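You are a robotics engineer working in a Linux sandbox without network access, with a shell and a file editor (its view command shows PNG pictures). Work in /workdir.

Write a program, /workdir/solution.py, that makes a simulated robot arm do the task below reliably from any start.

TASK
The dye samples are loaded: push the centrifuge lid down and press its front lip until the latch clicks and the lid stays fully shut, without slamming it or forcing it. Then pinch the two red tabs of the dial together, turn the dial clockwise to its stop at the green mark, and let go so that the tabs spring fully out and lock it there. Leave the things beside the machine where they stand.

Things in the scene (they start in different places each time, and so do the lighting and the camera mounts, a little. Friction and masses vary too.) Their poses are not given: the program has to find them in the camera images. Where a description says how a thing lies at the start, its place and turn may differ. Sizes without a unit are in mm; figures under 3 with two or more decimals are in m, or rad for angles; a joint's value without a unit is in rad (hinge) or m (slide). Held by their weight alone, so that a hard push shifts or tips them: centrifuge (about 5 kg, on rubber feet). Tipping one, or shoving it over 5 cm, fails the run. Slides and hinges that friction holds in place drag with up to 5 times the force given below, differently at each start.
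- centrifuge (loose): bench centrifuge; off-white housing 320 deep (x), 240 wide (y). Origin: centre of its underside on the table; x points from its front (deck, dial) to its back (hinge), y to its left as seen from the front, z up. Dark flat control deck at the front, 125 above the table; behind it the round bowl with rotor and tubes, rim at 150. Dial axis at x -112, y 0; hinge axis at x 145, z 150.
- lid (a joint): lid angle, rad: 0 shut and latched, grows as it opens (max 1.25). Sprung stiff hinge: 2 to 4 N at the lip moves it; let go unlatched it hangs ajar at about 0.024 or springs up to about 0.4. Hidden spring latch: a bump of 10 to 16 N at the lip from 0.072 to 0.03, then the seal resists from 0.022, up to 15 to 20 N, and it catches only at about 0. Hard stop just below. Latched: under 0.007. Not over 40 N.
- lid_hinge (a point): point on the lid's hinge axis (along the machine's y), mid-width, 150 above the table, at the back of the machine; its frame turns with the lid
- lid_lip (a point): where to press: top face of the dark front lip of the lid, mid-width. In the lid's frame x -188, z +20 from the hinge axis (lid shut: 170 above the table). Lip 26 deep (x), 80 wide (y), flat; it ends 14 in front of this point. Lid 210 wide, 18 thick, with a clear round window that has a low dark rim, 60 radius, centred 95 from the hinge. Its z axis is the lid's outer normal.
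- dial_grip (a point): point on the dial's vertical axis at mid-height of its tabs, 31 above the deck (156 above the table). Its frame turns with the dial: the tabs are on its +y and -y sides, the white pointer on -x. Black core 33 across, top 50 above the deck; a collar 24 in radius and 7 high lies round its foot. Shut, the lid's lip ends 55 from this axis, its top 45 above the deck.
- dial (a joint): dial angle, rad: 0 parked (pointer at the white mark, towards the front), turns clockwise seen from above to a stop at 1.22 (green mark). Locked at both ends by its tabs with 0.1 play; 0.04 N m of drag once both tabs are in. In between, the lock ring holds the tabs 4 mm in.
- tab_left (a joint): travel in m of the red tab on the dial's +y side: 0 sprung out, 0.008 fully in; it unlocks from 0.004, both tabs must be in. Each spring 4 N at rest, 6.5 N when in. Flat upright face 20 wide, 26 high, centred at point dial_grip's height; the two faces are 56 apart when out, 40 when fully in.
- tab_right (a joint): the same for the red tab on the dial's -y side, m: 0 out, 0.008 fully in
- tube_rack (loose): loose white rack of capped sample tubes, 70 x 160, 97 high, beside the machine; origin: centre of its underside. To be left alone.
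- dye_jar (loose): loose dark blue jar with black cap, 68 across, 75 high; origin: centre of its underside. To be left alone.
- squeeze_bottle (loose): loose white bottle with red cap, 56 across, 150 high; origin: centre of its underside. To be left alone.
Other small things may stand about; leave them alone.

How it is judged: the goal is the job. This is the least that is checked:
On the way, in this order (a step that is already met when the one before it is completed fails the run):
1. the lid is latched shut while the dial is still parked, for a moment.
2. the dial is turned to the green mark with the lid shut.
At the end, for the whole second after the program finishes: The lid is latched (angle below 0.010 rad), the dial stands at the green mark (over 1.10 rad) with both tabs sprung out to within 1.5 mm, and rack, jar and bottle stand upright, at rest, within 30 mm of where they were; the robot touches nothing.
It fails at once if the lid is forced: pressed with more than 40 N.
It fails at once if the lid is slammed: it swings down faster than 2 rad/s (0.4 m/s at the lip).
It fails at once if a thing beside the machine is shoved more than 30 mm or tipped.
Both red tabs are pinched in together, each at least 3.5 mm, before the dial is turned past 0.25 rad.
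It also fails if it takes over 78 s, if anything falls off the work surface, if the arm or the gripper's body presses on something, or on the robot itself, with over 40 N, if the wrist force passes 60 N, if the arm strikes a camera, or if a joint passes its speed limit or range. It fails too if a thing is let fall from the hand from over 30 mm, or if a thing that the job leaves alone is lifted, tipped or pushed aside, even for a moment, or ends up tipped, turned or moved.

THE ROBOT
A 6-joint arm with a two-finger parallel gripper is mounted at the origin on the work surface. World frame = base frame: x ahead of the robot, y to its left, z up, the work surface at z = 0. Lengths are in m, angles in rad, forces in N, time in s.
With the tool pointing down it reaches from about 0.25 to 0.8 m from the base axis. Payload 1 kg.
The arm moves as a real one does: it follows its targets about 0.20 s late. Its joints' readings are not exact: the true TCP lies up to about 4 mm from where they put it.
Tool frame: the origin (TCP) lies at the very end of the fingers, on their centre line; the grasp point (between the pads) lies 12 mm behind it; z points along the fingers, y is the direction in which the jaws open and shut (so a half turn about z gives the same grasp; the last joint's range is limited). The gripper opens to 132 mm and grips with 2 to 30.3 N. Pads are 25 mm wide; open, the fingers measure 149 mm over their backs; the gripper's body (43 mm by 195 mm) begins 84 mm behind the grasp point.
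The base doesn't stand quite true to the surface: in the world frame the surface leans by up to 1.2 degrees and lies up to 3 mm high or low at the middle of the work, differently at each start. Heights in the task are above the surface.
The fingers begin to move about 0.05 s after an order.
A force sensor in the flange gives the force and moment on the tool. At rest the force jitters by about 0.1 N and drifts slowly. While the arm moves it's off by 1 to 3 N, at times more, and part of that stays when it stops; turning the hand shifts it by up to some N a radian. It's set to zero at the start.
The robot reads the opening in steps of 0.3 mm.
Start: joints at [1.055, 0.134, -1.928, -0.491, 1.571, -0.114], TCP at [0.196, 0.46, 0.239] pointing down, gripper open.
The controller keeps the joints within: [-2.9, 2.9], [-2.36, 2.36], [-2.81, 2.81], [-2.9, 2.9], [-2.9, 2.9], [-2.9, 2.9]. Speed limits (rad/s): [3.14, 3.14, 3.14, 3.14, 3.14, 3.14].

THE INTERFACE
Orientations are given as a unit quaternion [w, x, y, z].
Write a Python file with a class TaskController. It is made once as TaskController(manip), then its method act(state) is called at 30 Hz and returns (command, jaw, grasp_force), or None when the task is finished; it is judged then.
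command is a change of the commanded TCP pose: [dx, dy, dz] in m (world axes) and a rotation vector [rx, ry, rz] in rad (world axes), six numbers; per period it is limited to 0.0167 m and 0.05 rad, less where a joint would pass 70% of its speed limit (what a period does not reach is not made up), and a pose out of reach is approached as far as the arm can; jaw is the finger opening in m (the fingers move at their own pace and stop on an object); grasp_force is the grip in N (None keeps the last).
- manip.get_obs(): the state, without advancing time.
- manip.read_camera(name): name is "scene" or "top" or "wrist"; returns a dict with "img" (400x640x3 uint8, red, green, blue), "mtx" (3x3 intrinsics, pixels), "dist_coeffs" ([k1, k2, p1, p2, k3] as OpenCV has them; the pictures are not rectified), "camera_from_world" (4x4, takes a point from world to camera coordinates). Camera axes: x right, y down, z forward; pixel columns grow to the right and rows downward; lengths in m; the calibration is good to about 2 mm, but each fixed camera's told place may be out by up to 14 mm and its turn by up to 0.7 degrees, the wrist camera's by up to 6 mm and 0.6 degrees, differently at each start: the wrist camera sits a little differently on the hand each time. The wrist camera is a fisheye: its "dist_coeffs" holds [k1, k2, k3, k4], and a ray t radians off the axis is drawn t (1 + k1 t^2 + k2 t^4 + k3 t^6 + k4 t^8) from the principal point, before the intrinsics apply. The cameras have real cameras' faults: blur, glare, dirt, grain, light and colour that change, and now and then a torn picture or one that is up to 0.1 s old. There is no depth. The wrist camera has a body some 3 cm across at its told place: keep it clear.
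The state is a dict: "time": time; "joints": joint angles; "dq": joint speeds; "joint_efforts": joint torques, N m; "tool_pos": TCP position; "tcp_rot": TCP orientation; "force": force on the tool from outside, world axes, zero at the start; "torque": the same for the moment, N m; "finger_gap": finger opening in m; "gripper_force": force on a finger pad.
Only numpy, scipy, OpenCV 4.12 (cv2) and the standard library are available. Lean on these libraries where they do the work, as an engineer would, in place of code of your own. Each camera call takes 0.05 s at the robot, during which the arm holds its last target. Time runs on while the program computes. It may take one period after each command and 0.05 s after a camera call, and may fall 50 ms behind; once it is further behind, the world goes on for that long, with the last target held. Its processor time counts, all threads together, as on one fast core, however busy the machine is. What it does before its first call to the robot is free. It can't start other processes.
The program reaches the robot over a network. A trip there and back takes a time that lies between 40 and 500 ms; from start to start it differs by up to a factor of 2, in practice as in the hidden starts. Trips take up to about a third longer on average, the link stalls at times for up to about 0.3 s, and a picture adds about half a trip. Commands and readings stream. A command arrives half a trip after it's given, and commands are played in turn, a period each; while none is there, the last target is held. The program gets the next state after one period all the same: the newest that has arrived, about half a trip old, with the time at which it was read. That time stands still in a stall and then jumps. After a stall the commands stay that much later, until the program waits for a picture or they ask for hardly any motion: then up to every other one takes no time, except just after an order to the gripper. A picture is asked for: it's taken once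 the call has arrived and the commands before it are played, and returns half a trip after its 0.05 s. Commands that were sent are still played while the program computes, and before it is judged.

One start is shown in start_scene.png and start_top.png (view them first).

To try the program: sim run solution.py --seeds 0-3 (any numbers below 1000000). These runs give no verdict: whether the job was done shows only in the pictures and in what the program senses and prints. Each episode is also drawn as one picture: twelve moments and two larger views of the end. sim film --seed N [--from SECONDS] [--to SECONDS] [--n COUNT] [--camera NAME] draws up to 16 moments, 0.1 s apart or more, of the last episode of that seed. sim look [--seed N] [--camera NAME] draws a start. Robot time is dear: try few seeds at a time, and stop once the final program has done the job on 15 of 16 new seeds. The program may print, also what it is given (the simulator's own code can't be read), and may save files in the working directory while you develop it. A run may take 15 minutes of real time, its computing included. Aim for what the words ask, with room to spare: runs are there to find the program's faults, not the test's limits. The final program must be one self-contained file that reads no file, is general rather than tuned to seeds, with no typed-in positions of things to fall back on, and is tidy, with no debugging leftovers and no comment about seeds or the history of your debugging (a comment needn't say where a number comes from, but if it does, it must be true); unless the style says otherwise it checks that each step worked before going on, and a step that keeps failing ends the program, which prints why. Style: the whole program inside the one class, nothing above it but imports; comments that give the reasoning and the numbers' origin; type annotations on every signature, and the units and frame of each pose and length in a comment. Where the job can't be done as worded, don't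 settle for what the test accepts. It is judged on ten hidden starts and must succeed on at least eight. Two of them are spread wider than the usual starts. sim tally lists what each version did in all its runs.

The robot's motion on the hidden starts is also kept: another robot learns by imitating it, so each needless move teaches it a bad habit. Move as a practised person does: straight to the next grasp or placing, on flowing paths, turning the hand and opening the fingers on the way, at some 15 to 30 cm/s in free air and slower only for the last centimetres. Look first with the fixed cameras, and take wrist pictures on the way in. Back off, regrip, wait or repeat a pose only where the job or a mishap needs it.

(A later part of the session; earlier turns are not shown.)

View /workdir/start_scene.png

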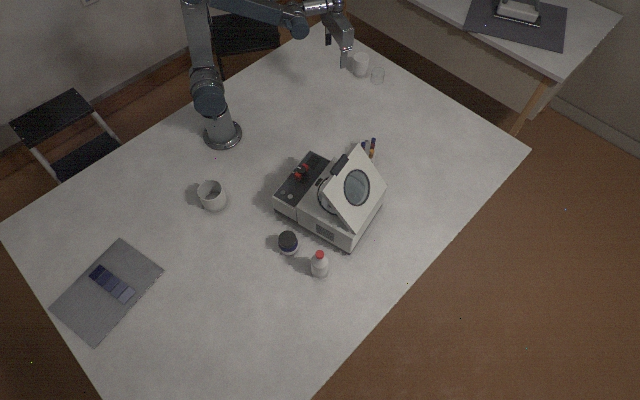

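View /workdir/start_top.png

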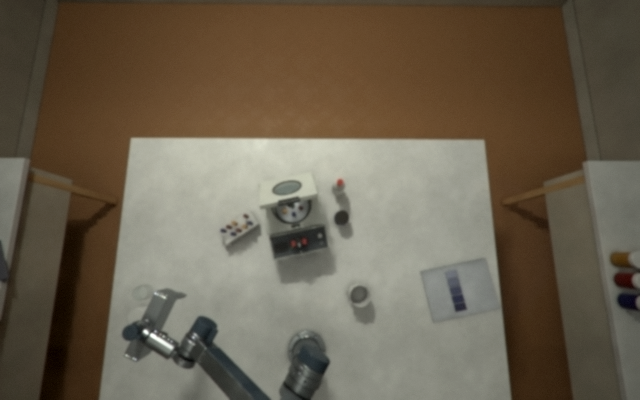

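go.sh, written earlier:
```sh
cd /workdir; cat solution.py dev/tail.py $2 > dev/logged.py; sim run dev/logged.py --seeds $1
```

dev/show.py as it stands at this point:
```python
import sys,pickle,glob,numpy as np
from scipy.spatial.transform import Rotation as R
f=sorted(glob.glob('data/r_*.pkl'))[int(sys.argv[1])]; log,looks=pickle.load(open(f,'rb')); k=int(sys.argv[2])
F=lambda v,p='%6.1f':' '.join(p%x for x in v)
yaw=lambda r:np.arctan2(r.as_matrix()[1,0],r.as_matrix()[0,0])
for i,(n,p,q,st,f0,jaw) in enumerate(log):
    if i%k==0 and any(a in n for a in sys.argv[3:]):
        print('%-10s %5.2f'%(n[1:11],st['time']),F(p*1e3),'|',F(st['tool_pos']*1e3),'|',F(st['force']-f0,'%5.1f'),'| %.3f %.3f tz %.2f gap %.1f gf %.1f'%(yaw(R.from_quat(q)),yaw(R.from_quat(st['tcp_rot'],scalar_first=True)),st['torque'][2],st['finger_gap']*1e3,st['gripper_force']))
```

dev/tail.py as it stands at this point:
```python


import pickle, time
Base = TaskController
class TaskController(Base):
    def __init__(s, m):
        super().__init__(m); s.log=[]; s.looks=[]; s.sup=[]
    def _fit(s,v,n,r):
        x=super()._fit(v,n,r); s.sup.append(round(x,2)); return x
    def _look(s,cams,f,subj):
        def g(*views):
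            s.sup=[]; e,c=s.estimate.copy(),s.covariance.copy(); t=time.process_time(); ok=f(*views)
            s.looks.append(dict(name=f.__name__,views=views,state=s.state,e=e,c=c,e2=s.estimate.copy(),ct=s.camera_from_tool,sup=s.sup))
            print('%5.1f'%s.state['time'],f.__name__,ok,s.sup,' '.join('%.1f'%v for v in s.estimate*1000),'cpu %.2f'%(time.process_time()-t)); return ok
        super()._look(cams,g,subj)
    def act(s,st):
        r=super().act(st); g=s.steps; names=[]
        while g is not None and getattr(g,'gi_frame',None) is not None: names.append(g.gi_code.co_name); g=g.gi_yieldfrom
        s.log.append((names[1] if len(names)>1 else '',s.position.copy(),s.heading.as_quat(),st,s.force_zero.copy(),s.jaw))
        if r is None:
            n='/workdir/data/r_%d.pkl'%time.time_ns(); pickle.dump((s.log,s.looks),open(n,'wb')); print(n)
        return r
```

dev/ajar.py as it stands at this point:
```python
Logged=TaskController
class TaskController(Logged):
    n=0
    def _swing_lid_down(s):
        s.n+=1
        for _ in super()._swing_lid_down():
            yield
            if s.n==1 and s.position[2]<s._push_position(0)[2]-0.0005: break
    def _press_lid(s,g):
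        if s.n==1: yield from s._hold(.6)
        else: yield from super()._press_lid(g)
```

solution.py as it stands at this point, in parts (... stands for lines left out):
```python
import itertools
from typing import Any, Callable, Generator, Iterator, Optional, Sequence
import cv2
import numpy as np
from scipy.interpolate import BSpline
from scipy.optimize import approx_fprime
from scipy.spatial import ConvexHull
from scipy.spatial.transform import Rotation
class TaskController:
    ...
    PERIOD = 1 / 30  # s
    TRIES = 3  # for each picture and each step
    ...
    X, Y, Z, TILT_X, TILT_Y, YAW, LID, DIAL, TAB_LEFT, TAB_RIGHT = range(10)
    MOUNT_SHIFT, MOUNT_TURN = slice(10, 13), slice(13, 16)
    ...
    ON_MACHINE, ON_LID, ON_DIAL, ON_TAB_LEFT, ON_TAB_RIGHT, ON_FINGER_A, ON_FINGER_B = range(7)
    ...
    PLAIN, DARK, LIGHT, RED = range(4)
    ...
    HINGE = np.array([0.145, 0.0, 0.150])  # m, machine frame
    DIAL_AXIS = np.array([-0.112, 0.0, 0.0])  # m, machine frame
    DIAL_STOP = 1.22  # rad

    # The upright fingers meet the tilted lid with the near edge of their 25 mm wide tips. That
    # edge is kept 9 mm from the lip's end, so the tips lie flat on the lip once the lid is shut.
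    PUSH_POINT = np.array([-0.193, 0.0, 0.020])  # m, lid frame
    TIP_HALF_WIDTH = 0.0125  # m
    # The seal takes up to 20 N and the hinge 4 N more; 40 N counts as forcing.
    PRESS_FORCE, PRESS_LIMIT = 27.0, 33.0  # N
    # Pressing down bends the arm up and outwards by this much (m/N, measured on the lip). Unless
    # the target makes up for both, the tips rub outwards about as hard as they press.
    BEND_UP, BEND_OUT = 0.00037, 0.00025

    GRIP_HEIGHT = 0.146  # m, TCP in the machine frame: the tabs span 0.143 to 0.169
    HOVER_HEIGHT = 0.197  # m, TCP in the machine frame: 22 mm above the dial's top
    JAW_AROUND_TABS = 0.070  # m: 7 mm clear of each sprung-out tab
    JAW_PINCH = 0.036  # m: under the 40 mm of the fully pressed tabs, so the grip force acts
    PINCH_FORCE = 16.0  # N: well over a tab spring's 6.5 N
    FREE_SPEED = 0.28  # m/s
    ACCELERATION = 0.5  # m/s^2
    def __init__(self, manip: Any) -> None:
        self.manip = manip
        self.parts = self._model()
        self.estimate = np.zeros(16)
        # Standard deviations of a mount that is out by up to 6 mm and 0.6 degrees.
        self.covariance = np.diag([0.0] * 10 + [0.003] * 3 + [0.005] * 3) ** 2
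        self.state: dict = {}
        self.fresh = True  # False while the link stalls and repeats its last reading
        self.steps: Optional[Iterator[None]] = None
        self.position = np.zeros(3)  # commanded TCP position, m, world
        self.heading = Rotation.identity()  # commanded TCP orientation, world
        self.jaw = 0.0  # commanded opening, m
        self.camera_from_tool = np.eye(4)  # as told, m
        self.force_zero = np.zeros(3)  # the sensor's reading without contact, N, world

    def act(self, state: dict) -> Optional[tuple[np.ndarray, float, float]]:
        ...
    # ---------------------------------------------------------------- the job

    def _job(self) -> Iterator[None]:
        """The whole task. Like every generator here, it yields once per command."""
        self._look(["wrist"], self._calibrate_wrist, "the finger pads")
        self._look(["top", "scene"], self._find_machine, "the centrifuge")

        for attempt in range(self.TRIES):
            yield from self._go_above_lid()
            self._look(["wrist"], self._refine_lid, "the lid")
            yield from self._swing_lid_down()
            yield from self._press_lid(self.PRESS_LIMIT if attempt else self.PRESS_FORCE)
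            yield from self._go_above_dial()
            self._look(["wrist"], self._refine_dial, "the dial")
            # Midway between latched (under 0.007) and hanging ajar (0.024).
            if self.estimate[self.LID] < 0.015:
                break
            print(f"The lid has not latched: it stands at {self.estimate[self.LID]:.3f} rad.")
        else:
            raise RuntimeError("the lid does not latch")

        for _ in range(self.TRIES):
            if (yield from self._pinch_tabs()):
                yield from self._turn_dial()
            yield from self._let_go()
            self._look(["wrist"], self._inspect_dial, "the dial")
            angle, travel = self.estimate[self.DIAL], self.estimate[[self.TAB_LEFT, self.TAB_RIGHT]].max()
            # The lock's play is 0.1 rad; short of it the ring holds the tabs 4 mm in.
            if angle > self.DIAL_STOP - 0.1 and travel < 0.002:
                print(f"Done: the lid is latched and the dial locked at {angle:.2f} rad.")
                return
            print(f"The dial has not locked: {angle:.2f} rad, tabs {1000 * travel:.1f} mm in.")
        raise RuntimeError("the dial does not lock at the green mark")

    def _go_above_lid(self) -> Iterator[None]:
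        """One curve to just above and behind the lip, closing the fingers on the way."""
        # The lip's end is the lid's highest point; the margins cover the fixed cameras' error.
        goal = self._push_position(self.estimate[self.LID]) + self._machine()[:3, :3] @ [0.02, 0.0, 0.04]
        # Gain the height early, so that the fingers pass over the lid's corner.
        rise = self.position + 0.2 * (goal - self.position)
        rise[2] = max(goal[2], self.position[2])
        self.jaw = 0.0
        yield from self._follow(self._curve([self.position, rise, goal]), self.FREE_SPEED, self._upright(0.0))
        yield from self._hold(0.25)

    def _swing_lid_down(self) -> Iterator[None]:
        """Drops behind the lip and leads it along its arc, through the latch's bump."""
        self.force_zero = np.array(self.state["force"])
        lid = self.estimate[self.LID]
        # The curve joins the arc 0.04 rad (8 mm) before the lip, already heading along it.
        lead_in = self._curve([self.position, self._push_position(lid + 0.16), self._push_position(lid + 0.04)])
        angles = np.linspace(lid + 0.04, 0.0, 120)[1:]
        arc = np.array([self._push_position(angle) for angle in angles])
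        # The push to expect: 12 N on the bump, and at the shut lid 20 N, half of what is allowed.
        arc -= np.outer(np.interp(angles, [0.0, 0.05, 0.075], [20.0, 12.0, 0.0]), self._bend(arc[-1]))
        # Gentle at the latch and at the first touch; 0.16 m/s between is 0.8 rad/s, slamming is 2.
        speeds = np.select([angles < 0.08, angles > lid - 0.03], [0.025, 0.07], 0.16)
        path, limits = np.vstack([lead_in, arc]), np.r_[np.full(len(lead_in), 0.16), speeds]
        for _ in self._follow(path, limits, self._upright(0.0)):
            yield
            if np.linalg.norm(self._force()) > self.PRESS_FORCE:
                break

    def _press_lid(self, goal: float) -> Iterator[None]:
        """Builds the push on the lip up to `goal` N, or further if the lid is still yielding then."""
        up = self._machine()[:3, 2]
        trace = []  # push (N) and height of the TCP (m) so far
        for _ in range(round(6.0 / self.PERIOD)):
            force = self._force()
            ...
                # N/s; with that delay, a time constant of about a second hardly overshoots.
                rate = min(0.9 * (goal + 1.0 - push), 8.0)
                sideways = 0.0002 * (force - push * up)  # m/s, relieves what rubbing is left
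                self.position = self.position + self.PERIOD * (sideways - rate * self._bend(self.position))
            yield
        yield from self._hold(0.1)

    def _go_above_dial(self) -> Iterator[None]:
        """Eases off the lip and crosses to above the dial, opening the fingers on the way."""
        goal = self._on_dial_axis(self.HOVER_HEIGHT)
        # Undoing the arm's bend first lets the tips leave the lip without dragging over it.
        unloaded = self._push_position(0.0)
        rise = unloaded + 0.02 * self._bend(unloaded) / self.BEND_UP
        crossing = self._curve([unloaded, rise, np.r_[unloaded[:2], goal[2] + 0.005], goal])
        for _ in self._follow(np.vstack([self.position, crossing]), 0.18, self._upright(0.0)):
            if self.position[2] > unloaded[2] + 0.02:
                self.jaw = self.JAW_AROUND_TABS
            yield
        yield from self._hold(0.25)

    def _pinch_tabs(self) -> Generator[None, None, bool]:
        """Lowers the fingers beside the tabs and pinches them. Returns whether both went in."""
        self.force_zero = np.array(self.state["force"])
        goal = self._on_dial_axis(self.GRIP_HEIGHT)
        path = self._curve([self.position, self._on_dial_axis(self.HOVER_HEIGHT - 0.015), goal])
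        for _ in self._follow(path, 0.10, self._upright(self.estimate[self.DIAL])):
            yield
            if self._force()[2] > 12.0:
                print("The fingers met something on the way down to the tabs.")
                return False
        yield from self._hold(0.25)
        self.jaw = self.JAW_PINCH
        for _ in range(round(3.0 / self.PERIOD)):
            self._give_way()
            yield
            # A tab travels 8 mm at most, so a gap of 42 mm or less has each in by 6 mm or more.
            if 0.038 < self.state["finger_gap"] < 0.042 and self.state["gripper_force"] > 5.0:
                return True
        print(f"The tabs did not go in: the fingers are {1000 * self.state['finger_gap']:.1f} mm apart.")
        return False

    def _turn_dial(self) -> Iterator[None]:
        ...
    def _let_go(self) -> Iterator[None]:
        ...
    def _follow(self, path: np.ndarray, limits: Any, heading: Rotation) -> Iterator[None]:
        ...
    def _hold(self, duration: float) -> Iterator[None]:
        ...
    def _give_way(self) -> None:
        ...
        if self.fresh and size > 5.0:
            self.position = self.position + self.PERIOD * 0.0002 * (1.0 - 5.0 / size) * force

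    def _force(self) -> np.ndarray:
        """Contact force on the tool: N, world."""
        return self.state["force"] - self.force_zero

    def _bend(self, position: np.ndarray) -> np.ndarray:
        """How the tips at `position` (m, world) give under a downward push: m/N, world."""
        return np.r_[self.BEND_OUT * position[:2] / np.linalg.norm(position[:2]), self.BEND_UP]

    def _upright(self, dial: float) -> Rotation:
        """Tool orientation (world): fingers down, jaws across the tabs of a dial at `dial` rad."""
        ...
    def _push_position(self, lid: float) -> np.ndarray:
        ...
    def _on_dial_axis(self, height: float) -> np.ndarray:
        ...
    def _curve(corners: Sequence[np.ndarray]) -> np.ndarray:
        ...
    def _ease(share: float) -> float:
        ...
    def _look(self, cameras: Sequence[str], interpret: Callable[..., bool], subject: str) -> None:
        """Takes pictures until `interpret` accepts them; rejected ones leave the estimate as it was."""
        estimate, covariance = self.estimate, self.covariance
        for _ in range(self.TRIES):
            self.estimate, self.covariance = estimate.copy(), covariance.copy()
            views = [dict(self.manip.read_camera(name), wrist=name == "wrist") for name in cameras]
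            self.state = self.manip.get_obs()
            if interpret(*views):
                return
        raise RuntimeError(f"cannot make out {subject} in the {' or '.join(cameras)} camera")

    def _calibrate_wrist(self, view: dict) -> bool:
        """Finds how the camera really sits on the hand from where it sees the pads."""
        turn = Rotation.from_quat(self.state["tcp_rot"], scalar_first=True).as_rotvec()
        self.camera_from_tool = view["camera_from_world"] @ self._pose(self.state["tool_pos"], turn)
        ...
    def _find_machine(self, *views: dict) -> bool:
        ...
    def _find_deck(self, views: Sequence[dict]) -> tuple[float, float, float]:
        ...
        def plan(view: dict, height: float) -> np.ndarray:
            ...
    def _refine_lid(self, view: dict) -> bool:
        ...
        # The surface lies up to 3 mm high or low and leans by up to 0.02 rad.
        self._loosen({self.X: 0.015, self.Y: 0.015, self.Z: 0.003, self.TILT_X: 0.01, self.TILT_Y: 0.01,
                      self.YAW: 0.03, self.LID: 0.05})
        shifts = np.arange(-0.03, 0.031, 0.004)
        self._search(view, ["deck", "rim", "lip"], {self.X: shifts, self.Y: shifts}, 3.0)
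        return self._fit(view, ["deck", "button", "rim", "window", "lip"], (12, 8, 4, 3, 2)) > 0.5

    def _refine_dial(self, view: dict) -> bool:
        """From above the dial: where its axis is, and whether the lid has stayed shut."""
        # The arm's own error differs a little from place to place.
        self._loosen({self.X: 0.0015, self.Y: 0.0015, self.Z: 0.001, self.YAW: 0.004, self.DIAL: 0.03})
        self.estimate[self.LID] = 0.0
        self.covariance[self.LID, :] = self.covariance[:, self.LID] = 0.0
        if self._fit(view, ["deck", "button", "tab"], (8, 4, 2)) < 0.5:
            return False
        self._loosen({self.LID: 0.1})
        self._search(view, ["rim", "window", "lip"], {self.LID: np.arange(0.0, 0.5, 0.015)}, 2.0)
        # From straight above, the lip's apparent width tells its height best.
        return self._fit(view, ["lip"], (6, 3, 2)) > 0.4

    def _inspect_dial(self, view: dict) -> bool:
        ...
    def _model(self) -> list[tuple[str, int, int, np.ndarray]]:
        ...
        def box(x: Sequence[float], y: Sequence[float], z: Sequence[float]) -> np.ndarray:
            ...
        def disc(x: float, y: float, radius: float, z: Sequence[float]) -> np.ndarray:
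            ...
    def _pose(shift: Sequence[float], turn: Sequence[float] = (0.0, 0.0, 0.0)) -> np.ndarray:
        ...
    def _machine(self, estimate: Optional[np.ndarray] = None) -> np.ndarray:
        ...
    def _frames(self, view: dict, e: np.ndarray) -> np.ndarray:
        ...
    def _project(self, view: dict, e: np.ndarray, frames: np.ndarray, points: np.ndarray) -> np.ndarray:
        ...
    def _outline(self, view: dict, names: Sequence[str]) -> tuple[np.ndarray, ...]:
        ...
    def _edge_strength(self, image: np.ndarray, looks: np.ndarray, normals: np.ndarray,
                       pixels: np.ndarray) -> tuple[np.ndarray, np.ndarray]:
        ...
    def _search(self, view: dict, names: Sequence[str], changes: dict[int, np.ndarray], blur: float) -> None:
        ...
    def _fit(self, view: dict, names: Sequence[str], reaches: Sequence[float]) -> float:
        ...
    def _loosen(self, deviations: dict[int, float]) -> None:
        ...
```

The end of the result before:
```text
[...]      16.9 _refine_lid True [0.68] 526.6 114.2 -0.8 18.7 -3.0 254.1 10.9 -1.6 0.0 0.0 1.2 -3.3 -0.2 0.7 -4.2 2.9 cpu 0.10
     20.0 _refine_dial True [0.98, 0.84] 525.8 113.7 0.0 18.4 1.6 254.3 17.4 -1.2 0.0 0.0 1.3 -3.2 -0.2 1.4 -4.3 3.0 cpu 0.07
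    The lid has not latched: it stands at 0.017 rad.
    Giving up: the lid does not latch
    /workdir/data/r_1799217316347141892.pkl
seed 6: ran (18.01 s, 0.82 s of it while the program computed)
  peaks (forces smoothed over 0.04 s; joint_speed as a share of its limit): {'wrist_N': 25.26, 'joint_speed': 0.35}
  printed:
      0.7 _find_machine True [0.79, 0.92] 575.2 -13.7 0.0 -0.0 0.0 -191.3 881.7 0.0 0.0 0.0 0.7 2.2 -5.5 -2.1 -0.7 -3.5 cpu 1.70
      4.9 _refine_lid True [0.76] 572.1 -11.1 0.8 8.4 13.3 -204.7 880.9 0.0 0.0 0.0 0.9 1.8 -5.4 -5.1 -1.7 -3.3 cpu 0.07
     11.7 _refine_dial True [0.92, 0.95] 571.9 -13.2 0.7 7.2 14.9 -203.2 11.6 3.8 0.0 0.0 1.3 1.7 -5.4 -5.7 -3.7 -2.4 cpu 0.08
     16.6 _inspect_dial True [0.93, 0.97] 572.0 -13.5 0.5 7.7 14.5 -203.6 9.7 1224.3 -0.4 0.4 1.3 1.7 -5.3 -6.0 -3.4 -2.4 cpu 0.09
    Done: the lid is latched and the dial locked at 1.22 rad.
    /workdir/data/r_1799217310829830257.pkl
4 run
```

```bash
cd /workdir; cat > dev/fz.py <<'E'
import sys,pickle,glob,numpy as np,cv2
sys.path.insert(0,'.'); from solution import TaskController as TC
fs=sorted(glob.glob('data/r_*.pkl'))[int(sys.argv[1]):]; O=[]
for f in fs:
    log,looks=pickle.load(open(f,'rb')); c=TC(None); c.estimate=[L for L in looks if L['name']=='_refine_dial'][0]['e2']; z0=c._push_position(0)[2]
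    im=np.full((400,470,3),255,'u1'); X=lambda z:int(100+z*18); Y=lambda F:int(280-F*7)
    for z in range(-5,21,5): cv2.line(im,(X(z),0),(X(z),400),(220,)*3); cv2.putText(im,str(z),(X(z),395),0,.4,(0,0,0))
    for F in range(-10,41,10): cv2.line(im,(0,Y(F)),(470,Y(F)),(220,)*3); cv2.putText(im,str(F),(0,Y(F)),0,.4,(0,0,0))
    cv2.putText(im,f[-8:-4],(400,20),0,.5,(0,0,0)); prev=None
    for n,p,q,st,f0,jaw in log:
        if n in('_swing_lid_down','_press_lid','_go_above_dial'):
            F=st['force']-f0; z=(st['tool_pos'][2]-z0)*1e3; r=p[:2]/np.linalg.norm(p[:2]); cur=(X(z),Y(F[2]),Y(F[:2]@r))
            if prev: cv2.line(im,prev[:2],cur[:2],{'_s':(255,0,0),'_p':(0,0,255),'_g':(0,160,0)}[n[:2]],1,cv2.LINE_AA); cv2.circle(im,cur[::2],1,(120,120,120))
            prev=cur
        else: prev=None
    O.append(im)
while len(O)%4: O.append(O[0]*0)
cv2.imwrite('m.png',np.vstack([np.hstack(O[i:i+4]) for i in range(0,len(O),4)]))
E
python3 dev/fz.py -7; python3 dev/show.py -2 3 press swing | cut -c1-86 | awk '$5<186'
```

View /workdir/m.png

```text
swing_lid_  6.16  493.5  103.5  183.1 |  504.7  105.3  215.7 |   3.5  -0.2   2.3 | 0.2
swing_lid_  6.26  492.6  103.3  180.8 |  500.4  104.5  203.2 |   2.8   0.0   1.5 | 0.2
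swing_lid_  6.37  491.6  103.2  178.5 |  497.3  104.0  192.9 |   3.4  -0.1   1.9 | 0.2
swing_lid_  6.47  490.7  103.0  176.2 |  495.5  103.8  187.3 |   3.2  -0.1   2.1 | 0.2
swing_lid_  6.55  489.9  102.8  173.9 |  494.3  103.7  184.3 |   2.8  -0.2   2.6 | 0.2
swing_lid_  6.66  489.3  102.7  171.5 |  493.5  103.6  181.8 |   1.3  -0.7  10.0 | 0.2
swing_lid_  6.77  488.7  102.6  169.1 |  493.3  103.6  180.6 |  -0.0  -0.6  11.8 | 0.2
swing_lid_  6.86  488.1  102.5  166.7 |  493.1  103.5  179.1 |   0.2   0.3  12.2 | 0.2
swing_lid_  6.97  487.5  102.4  164.3 |  492.8  103.5  177.0 |   0.4   0.7  13.6 | 0.2
swing_lid_  7.07  487.0  102.3  162.5 |  492.3  103.4  174.6 |   6.0   1.0   6.5 | 0.2
press_lid   7.17  486.9  102.3  162.2 |  492.0  103.4  172.3 |   3.9   0.9  11.3 | 0.2
press_lid   7.27  486.8  102.3  162.0 |  491.8  103.4  170.6 |   3.5   0.2  13.6 | 0.2
press_lid   7.37  486.6  102.3  161.7 |  491.8  103.4  169.5 |  -0.9   0.3  19.2 | 0.2
press_lid   7.46  486.4  102.2  161.4 |  491.8  103.4  169.3 |  -1.8   0.1  20.3 | 0.2
press_lid   7.56  486.2  102.2  161.2 |  491.8  103.4  169.0 |  -1.9   0.3  21.2 | 0.2
press_lid   7.66  486.0  102.2  160.9 |  491.7  103.4  168.9 |  -2.1   0.2  21.7 | 0.2
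press_lid   7.76  485.9  102.2  160.7 |  491.7  103.4  168.8 |  -1.9   0.2  22.0 | 0.2
press_lid   7.87  485.7  102.2  160.5 |  491.7  103.4  168.7 |  -1.7   0.2  22.1 | 0.2
press_lid   7.97  485.5  102.1  160.3 |  491.7  103.3  168.6 |  -1.2   0.4  22.3 | 0.2
press_lid   8.07  485.4  102.1  160.2 |  491.7  103.3  168.6 |  -0.9   0.4  22.6 | 0.2
press_lid   8.16  485.2  102.1  160.0 |  491.7  103.3  168.5 |  -0.8   0.6  22.8 | 0.2
press_lid   8.26  485.1  102.1  159.8 |  491.7  103.3  168.5 |  -0.6   0.9  23.0 | 0.2
press_lid   8.37  485.0  102.1  159.7 |  491.7  103.3  168.4 |  -0.2   0.6  23.2 | 0.2
press_lid   8.46  484.9  102.1  159.5 |  491.7  103.3  168.4 |   0.1   0.7  23.0 | 0.2
press_lid   8.56  484.8  102.1  159.3 |  491.6  103.3  168.4 |   0.5   0.9  23.3 | 0.2
press_lid   8.66  484.7  102.1  159.2 |  491.6  103.3  168.3 |   0.4   0.9  23.5 | 0.2
press_lid   8.76  484.6  102.1  159.0 |  491.6  103.3  168.3 |   0.9   0.6  23.8 | 0.2
press_lid   8.85  484.5  102.1  158.9 |  491.6  103.3  168.3 |   0.9   0.5  24.0 | 0.2
press_lid   8.97  484.5  102.1  158.8 |  491.6  103.3  168.2 |   0.9   0.6  24.1 | 0.2
press_lid   9.05  484.4  102.1  158.6 |  491.6  103.3  168.2 |   1.1   0.7  24.0 | 0.2
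press_lid   9.16  484.3  102.1  158.5 |  491.6  103.3  168.2 |   1.1   1.0  24.3 | 0.2
press_lid   9.27  484.3  102.2  158.4 |  491.6  103.3  168.1 |   1.5   1.0  24.6 | 0.2
press_lid   9.36  484.2  102.2  158.3 |  491.6  103.3  168.1 |   1.6   0.9  24.7 | 0.2
press_lid   9.46  484.2  102.2  158.2 |  491.6  103.3  167.9 |   0.9   0.9  25.6 | 0.2
swing_lid_ 12.85  493.6  102.5  181.0 |  511.0  106.3  211.4 |   0.8   0.4   0.9 | 0.2
swing_lid_ 12.95  491.2  102.0  175.8 |  505.3  105.8  203.3 |   0.4  -0.1  -0.0 | 0.2
swing_lid_ 13.05  490.1  101.8  173.5 |  499.1  105.2  194.3 |  -0.2   0.9  -0.4 | 0.2
swing_lid_ 13.14  489.5  101.6  171.1 |  495.5  104.9  187.5 |  -0.1   0.5  -0.0 | 0.2
swing_lid_ 13.25  488.8  101.5  168.8 |  492.3  104.5  180.4 |   0.1   0.5  -0.2 | 0.2
swing_lid_ 13.33  488.2  101.4  166.4 |  491.0  104.2  176.9 |   0.7   0.7  -0.0 | 0.2
swing_lid_ 13.44  487.7  101.3  164.0 |  490.1  103.3  173.6 |   0.0   0.2   0.3 | 0.2
swing_lid_ 13.54  487.1  101.2  161.5 |  489.5  102.6  170.9 |  -0.1   0.4   0.0 | 0.2
press_lid  13.65  486.7  101.1  160.5 |  489.5  102.4  169.7 | -13.2   0.1  19.2 | 0.2
press_lid  13.74  486.2  101.1  160.2 |  489.5  102.4  168.9 | -16.0  -0.9  23.1 | 0.2
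press_lid  13.85  485.7  101.1  159.9 |  489.4  102.4  167.5 | -20.8  -1.2  30.7 | 0.2
press_lid  13.95  485.7  101.1  159.9 |  489.4  102.4  167.1 | -23.5  -1.7  35.0 | 0.2
swing_lid_ 17.34  492.9  102.2  178.5 |  509.3  106.2  210.8 |   1.2   0.3   0.6 | 0.2
swing_lid_ 17.45  490.1  101.7  174.3 |  502.6  105.6  201.2 |   0.8   0.3  -1.0 | 0.2
swing_lid_ 17.54  489.5  101.5  172.0 |  497.8  105.2  193.1 |   0.5   0.2  -0.3 | 0.2
swing_lid_ 17.64  488.8  101.4  169.6 |  493.9  104.9  184.4 |   0.2   0.4  -0.7 | 0.2
swing_lid_ 17.75  488.3  101.3  167.2 |  491.0  104.3  177.7 |   1.1   0.6  -1.8 | 0.2
swing_lid_ 17.84  487.7  101.2  164.8 |  490.1  103.4  174.5 |   0.5   0.4  -1.7 | 0.2
swing_lid_ 17.95  487.1  101.1  162.4 |  489.5  102.5  171.5 |   1.1   0.5  -0.6 | 0.2
press_lid  18.04  486.8  101.1  161.4 |  489.3  102.2  169.8 |  -9.8  -0.4  15.3 | 0.2
press_lid  18.14  486.3  101.0  161.1 |  489.3  102.2  169.3 | -14.8  -1.3  21.2 | 0.2
press_lid  18.25  485.8  101.0  160.8 |  489.2  102.2  168.0 | -17.6  -1.6  25.7 | 0.2
press_lid  18.34  485.3  100.9  160.6 |  489.2  102.2  167.4 | -20.3  -1.6  30.3 | 0.2
press_lid  18.43  485.1  100.9  160.6 |  489.2  102.2  167.3 | -20.1  -1.5  31.4 | 0.2
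```

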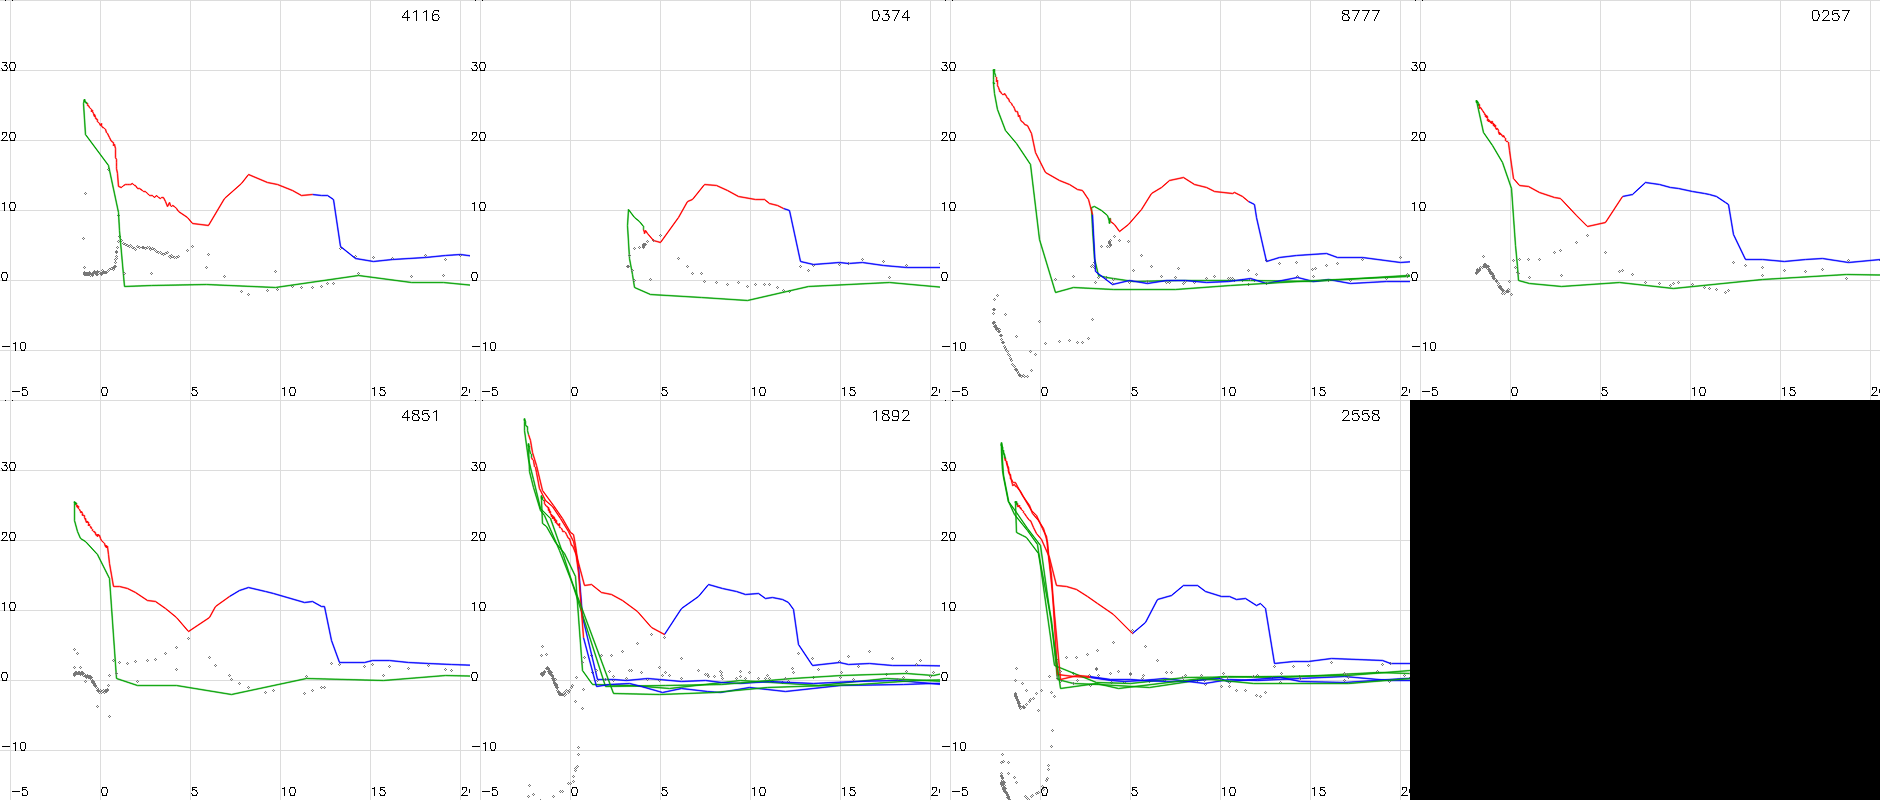

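```bash
cd /workdir; python3 - <<'E'
s=open('solution.py').read()
a=s.index("        for attempt in range(self.TRIES):"); b=s.index("        else:\n            raise RuntimeError(\"the lid does not latch\")")
s=s[:a]+'''        for _ in range(self.TRIES):
            yield from self._go_above_lid()
            self._look(["wrist"], self._refine_lid, "the lid")
            yield from self._swing_lid_down()
            yield from self._press_lid()
            stayed_down = yield from self._go_above_dial()
            self._look(["wrist"], self._refine_dial, "the dial")
            # Touch tells a latched lid from one that hangs ajar; the picture, good to about
            # 0.015 rad, shows one that has sprung up.
            if stayed_down and self.estimate[self.LID] < 0.05:
                break
            print("The lid has not latched.")
'''+s[b:]
a=s.index("        # The push to expect"); b=s.index("    def _pinch_tabs")
s=s[:a]+'''        # The push to expect (N): 12 on the bump and 20 on the seal. A lid that already hangs
        # below the bump resists only from where it is.
        push = np.minimum(np.interp(angles, [0.0, 0.05, 0.075], [20.0, 12.0, 0.0]), np.maximum(700.0 * (lid - angles), 0.0))
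        arc -= np.outer(push, self._bend(arc[-1]))
        # Gentle at the latch and at the first touch; 0.16 m/s between is 0.8 rad/s, slamming is 2.
        speeds = np.select([angles < 0.08, angles > lid - 0.03], [0.025, 0.07], 0.16)
        path, limits = np.vstack([lead_in, arc]), np.r_[np.full(len(lead_in), 0.16), speeds]
        for _ in self._follow(path, limits, self._upright(0.0)):
            yield
            self._note_bump()
            if np.linalg.norm(self._force()) > self.PRESS_LIMIT:
                break

    def _press_lid(self) -> Iterator[None]:
        """Builds up the push on the lip until the lid is past the catch."""
        up = self._machine()[:3, 2]
        for _ in range(round(5.0 / self.PERIOD)):
            self._note_bump()
            force = self._force()
            push = force @ up
            # The bump begins 0.072 rad above shut, which is 13.3 mm under the tips.
            if push > self.PRESS_LIMIT or (push > self.PRESS_FORCE and self._depth() > 0.0133):
                break
            if self.fresh:
                # N/s. The readings are about half a second behind, so slow down towards the limit.
                rate = min(0.9 * (self.PRESS_LIMIT + 2.0 - push), 7.0)
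                sideways = 0.0002 * (force - push * up)  # m/s, relieves what rubbing is left
                self.position = self.position + self.PERIOD * (sideways - rate * self._bend(self.position))
            yield
        yield from self._hold(0.1)

    def _go_above_dial(self) -> Generator[None, None, bool]:
        """Eases off the lip and crosses to above the dial, opening the fingers on the way.

        Returns whether the lid stayed down instead of following the fingers up.
        """
        goal = self._on_dial_axis(self.HOVER_HEIGHT)
        # Undoing the arm's bend first lets the tips leave the lip without dragging over it.
        unloaded = self._push_position(0.0)
        rise = unloaded + 0.02 * self._bend(unloaded) / self.BEND_UP
        crossing = self._curve([unloaded, rise, np.r_[unloaded[:2], goal[2] + 0.005], goal])
        touching, last_touch = True, self._depth()
        for _ in itertools.chain(self._follow(np.vstack([self.position, crossing]), 0.18, self._upright(0.0)), self._hold(0.25)):
            touching = touching and self._force()[2] > 5.0
            if touching:
                last_touch = self._depth()
            if self.position[2] > unloaded[2] + 0.02:
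                self.jaw = self.JAW_AROUND_TABS
            yield
        # Latched (under 0.007 rad) the lip stays 12 mm or more below the bump; ajar (0.024), 9 mm.
        return last_touch > 0.0105

'''+s[b:]
s=s.replace('''    def _bend(self''','''    def _note_bump(self) -> None:
        """Remembers the height at which the latch's bump is first felt."""
        height = self.state["tool_pos"][2]
        # 7 N lies between the hinge's 4 N and the bump's 10 N; it is expected 13.3 mm above shut.
        if self.bump_height is None and self._force()[2] > 7.0 and height < self._push_position(0.0)[2] + 0.017:
            self.bump_height = height

    def _depth(self) -> float:
        """How far (m) the tips are below the start of the latch's bump; 0 until that is felt."""
        return 0.0 if self.bump_height is None else self.bump_height - self.state["tool_pos"][2]

    def _bend(self''')
s=s.replace('''    # The seal takes up to 20 N and the hinge 4 N more; 40 N counts as forcing.
    PRESS_FORCE, PRESS_LIMIT = 27.0, 33.0  # N''','''    # Least and greatest push: the seal takes up to 20 N and the hinge 4 N; 40 N counts as forcing.
    PRESS_FORCE, PRESS_LIMIT = 23.0, 30.0  # N''')
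s=s.replace('''N, world

    def act''','''N, world
        self.bump_height: Optional[float] = None  # TCP height where the latch's bump begins, m, world

    def act''')
s=s.replace("        self.manip = manip\n","        cv2.setNumThreads(1)  # the time of all threads counts, so more of them only add overhead\n        self.manip = manip\n")
s=s.replace("        # From straight above, the lip's apparent width tells its height best.\n        return self._fit(view, [\"lip\"], (6, 3, 2)) > 0.4","        return self._fit(view, [\"rim\", \"window\", \"lip\"], (6, 3, 2)) > 0.3")
open('solution.py','w').write(s)
s=open('dev/tail.py').read()
s=s.replace("    def act(s,st):","""    def _go_above_dial(s):
        g=super()._go_above_dial(); lt=None; pk=0; dp=0
        while True:
            try: next(g)
            except StopIteration as e: print('  latched',e.value,'last touch %.1f peak %.1f N depth %.1f'%(lt*1e3,pk,dp*1e3)); return e.value
            lt=g.gi_frame.f_locals['last_touch']; pk=max(pk,s._force()[2]); dp=max(dp,s._depth()); yield
    def act(s,st):""").replace("print('%5.1f'%s.state['time'],f.__name__,ok,s.sup,' '.join('%.1f'%v for v in s.estimate*1000),","print('%5.1f'%s.state['time'],f.__name__,ok,s.sup,' '.join('%.1f'%v for v in s.estimate[:10]*1000),")
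open('dev/tail.py','w').write(s)
s=open('dev/ajar.py').read().replace("_press_lid(s,g)","_press_lid(s)").replace("_press_lid(g)","_press_lid()").replace("yield from s._hold(.6)","\n            for _ in s._hold(.6): s._note_bump(); yield")
open('dev/ajar.py','w').write(s)
E
sh dev/go.sh 7-8 dev/ajar.py | grep -v "drawn"; sh dev/go.sh 9-12 | grep -v drawn; python3 dev/fz.py -6
```

View /workdir/m.png

```text
seed 7: ran (20.91 s, 0.6 s of it while the program computed)
  peaks (forces smoothed over 0.04 s; joint_speed as a share of its limit): {'wrist_N': 23.72, 'joint_speed': 0.36}
  printed:
      0.1 _calibrate_wrist True [0.98] 0.0 0.0 0.0 0.0 0.0 0.0 0.0 0.0 0.0 0.0 cpu 0.13
      0.6 _find_machine True [0.77, 0.99] 522.7 6.5 0.0 -0.0 0.0 -233.8 1034.0 0.0 0.0 0.0 cpu 1.32
      4.6 _refine_lid True [0.77] 524.3 6.2 0.2 16.4 1.9 -230.1 1045.9 0.0 0.0 0.0 cpu 0.09
      latched False last touch 9.1 peak 10.0 N depth 9.1
      9.2 _refine_dial True [0.9, 0.89] 525.9 5.6 -1.1 16.2 -2.0 -228.7 22.4 -1.6 0.0 0.0 cpu 0.08
    The lid has not latched.
     10.6 _refine_lid True [0.74] 526.0 6.2 -0.7 19.2 -1.5 -227.7 25.0 -1.6 0.0 0.0 cpu 0.11
      latched True last touch 12.1 peak 24.4 N depth 13.7
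     14.7 _refine_dial True [0.94, 0.9] 526.0 5.9 -1.2 18.0 -3.3 -228.5 1.9 0.0 0.0 0.0 cpu 0.09
     19.6 _inspect_dial True [0.86, 1.0] 526.4 6.2 -0.5 20.1 -4.0 -228.8 5.7 1214.7 -0.7 0.6 cpu 0.08
    Done: the lid is latched and the dial locked at 1.21 rad.
    /workdir/data/r_1799217480057369534.pkl
seed 8: ran (22.81 s, 0.79 s of it while the program computed)
  peaks (forces smoothed over 0.04 s; joint_speed as a share of its limit): {'wrist_N': 23.7, 'joint_speed': 0.36}
  printed:
      0.2 _calibrate_wrist True [0.99] 0.0 0.0 0.0 0.0 0.0 0.0 0.0 0.0 0.0 0.0 cpu 0.23
      0.9 _find_machine True [0.83, 0.97] 567.8 71.9 -0.0 -0.0 0.0 258.9 989.6 0.0 0.0 0.0 cpu 1.73
      5.0 _refine_lid True [0.77] 552.9 82.7 -1.6 1.5 9.3 251.9 989.7 0.0 0.0 0.0 cpu 0.09
      latched False last touch 9.2 peak 10.0 N depth 9.3
      9.7 _refine_dial True [0.89, 0.93] 553.1 80.6 -1.9 -0.5 9.8 253.9 19.7 2.3 0.0 0.0 cpu 0.09
    The lid has not latched.
     11.3 _refine_lid True [0.8] 553.1 80.8 -1.9 -2.0 9.8 254.1 20.2 2.3 0.0 0.0 cpu 0.07
      latched True last touch 12.1 peak 23.4 N depth 13.7
     16.3 _refine_dial True [0.92, 0.93] 552.7 80.3 -2.0 -1.5 9.9 253.9 12.2 2.2 0.0 0.0 cpu 0.07
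     21.4 _inspect_dial True [0.95, 1.0] 553.1 80.6 -2.3 -0.0 9.2 253.5 10.7 1219.4 -0.4 0.5 cpu 0.09
    Done: the lid is latched and the dial locked at 1.22 rad.
    /workdir/data/r_1799217483473788712.pkl
2 run
seed 9: ran (16.51 s, 0.52 s of it while the program computed)
  peaks (forces smoothed over 0.04 s; joint_speed as a share of its limit): {'wrist_N': 25.25, 'joint_speed': 0.35}
  printed:
      0.1 _calibrate_wrist True [0.96] 0.0 0.0 0.0 0.0 0.0 0.0 0.0 0.0 0.0 0.0 cpu 0.10
      0.5 _find_machine True [0.81, 0.94] 590.6 34.4 0.0 0.0 -0.0 699.4 1024.9 0.0 0.0 0.0 cpu 1.08
      4.3 _refine_lid True [0.79] 584.2 28.5 -3.6 0.3 11.1 695.3 1024.2 0.0 0.0 0.0 cpu 0.07
      latched True last touch 11.6 peak 24.8 N depth 13.5
     10.3 _refine_dial True [0.96, 0.91] 584.0 26.4 -2.8 -1.6 11.8 696.9 7.0 -0.8 0.0 0.0 cpu 0.07
     15.1 _inspect_dial True [0.87, 1.0] 584.1 25.8 -2.5 -1.3 13.1 695.7 8.1 1217.7 -0.5 0.7 cpu 0.08
    Done: the lid is latched and the dial locked at 1.22 rad.
    /workdir/data/r_1799217511846555717.pkl
seed 10: ran (16.28 s, 0.56 s of it while the program computed)
  peaks (forces smoothed over 0.04 s; joint_speed as a share of its limit): {'wrist_N': 24.47, 'joint_speed': 0.36}
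  printed:
      0.2 _calibrate_wrist True [1.0] 0.0 0.0 0.0 0.0 0.0 0.0 0.0 0.0 0.0 0.0 cpu 0.11
      0.6 _find_machine True [0.82, 0.88] 560.6 27.3 0.0 0.0 -0.0 -265.8 1046.4 0.0 0.0 0.0 cpu 1.25
      4.5 _refine_lid True [0.74] 555.3 22.6 0.3 11.1 11.8 -264.6 1039.7 0.0 0.0 0.0 cpu 0.07
      latched True last touch 12.2 peak 25.0 N depth 13.7
     10.1 _refine_dial True [0.95, 0.9] 554.5 20.4 0.5 10.1 12.8 -261.2 -1.6 0.9 0.0 0.0 cpu 0.06
     14.9 _inspect_dial True [0.92, 1.0] 554.3 20.0 0.6 10.9 14.0 -262.0 3.6 1224.1 -0.3 0.4 cpu 0.09
    Done: the lid is latched and the dial locked at 1.22 rad.
    /workdir/data/r_1799217511242374674.pkl
seed 11: ran (17.48 s, 0.51 s of it while the program computed)
  peaks (forces smoothed over 0.04 s; joint_speed as a share of its limit): {'wrist_N': 23.89, 'joint_speed': 0.35}
  printed:
      0.2 _calibrate_wrist True [0.99] 0.0 0.0 0.0 0.0 0.0 0.0 0.0 0.0 0.0 0.0 cpu 0.08
      0.7 _find_machine True [0.78, 0.95] 547.9 -39.9 0.0 0.0 -0.0 -310.3 945.9 0.0 0.0 0.0 cpu 1.08
      4.9 _refine_lid True [0.73] 557.6 -34.8 -4.2 -2.4 -2.0 -322.3 959.0 0.0 0.0 0.0 cpu 0.06
      latched True last touch 12.3 peak 24.6 N depth 13.8
     11.1 _refine_dial True [0.95, 0.93] 557.8 -35.9 -4.9 -5.7 -2.8 -325.0 3.1 4.2 0.0 0.0 cpu 0.07
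     16.1 _inspect_dial True [0.87, 0.88] 558.1 -35.3 -4.0 -3.7 -4.5 -325.8 5.2 1220.8 -0.6 0.4 cpu 0.07
    Done: the lid is latched and the dial locked at 1.22 rad.
    /workdir/data/r_1799217513214070430.pkl
seed 12: ran (17.42 s, 0.5 s of it while the program computed)
  peaks (forces smoothed over 0.04 s; joint_speed as a share of its limit): {'wrist_N': 24.95, 'joint_speed': 0.35}
  printed:
      0.2 _calibrate_wrist True [1.0] 0.0 0.0 0.0 0.0 0.0 0.0 0.0 0.0 0.0 0.0 cpu 0.10
      0.8 _find_machine True [0.73, 0.87] 519.8 170.6 -0.0 -0.0 0.0 64.0 1054.8 0.0 0.0 0.0 cpu 0.64
      4.3 _refine_lid True [0.74] 510.5 173.7 -2.9 4.4 -2.6 53.8 1078.6 0.0 0.0 0.0 cpu 0.08
      latched True last touch 12.2 peak 25.8 N depth 13.8
     10.9 _refine_dial True [0.97, 0.87] 511.1 169.6 -3.8 -2.2 -6.8 51.0 6.0 2.5 0.0 0.0 cpu 0.06
     16.0 _inspect_dial True [0.89, 0.97] 511.4 169.4 -4.0 -2.8 -6.3 49.8 8.6 1218.5 -0.3 0.4 cpu 0.10
    Done: the lid is latched and the dial locked at 1.22 rad.
    /workdir/data/r_1799217513222316580.pkl
4 run
```

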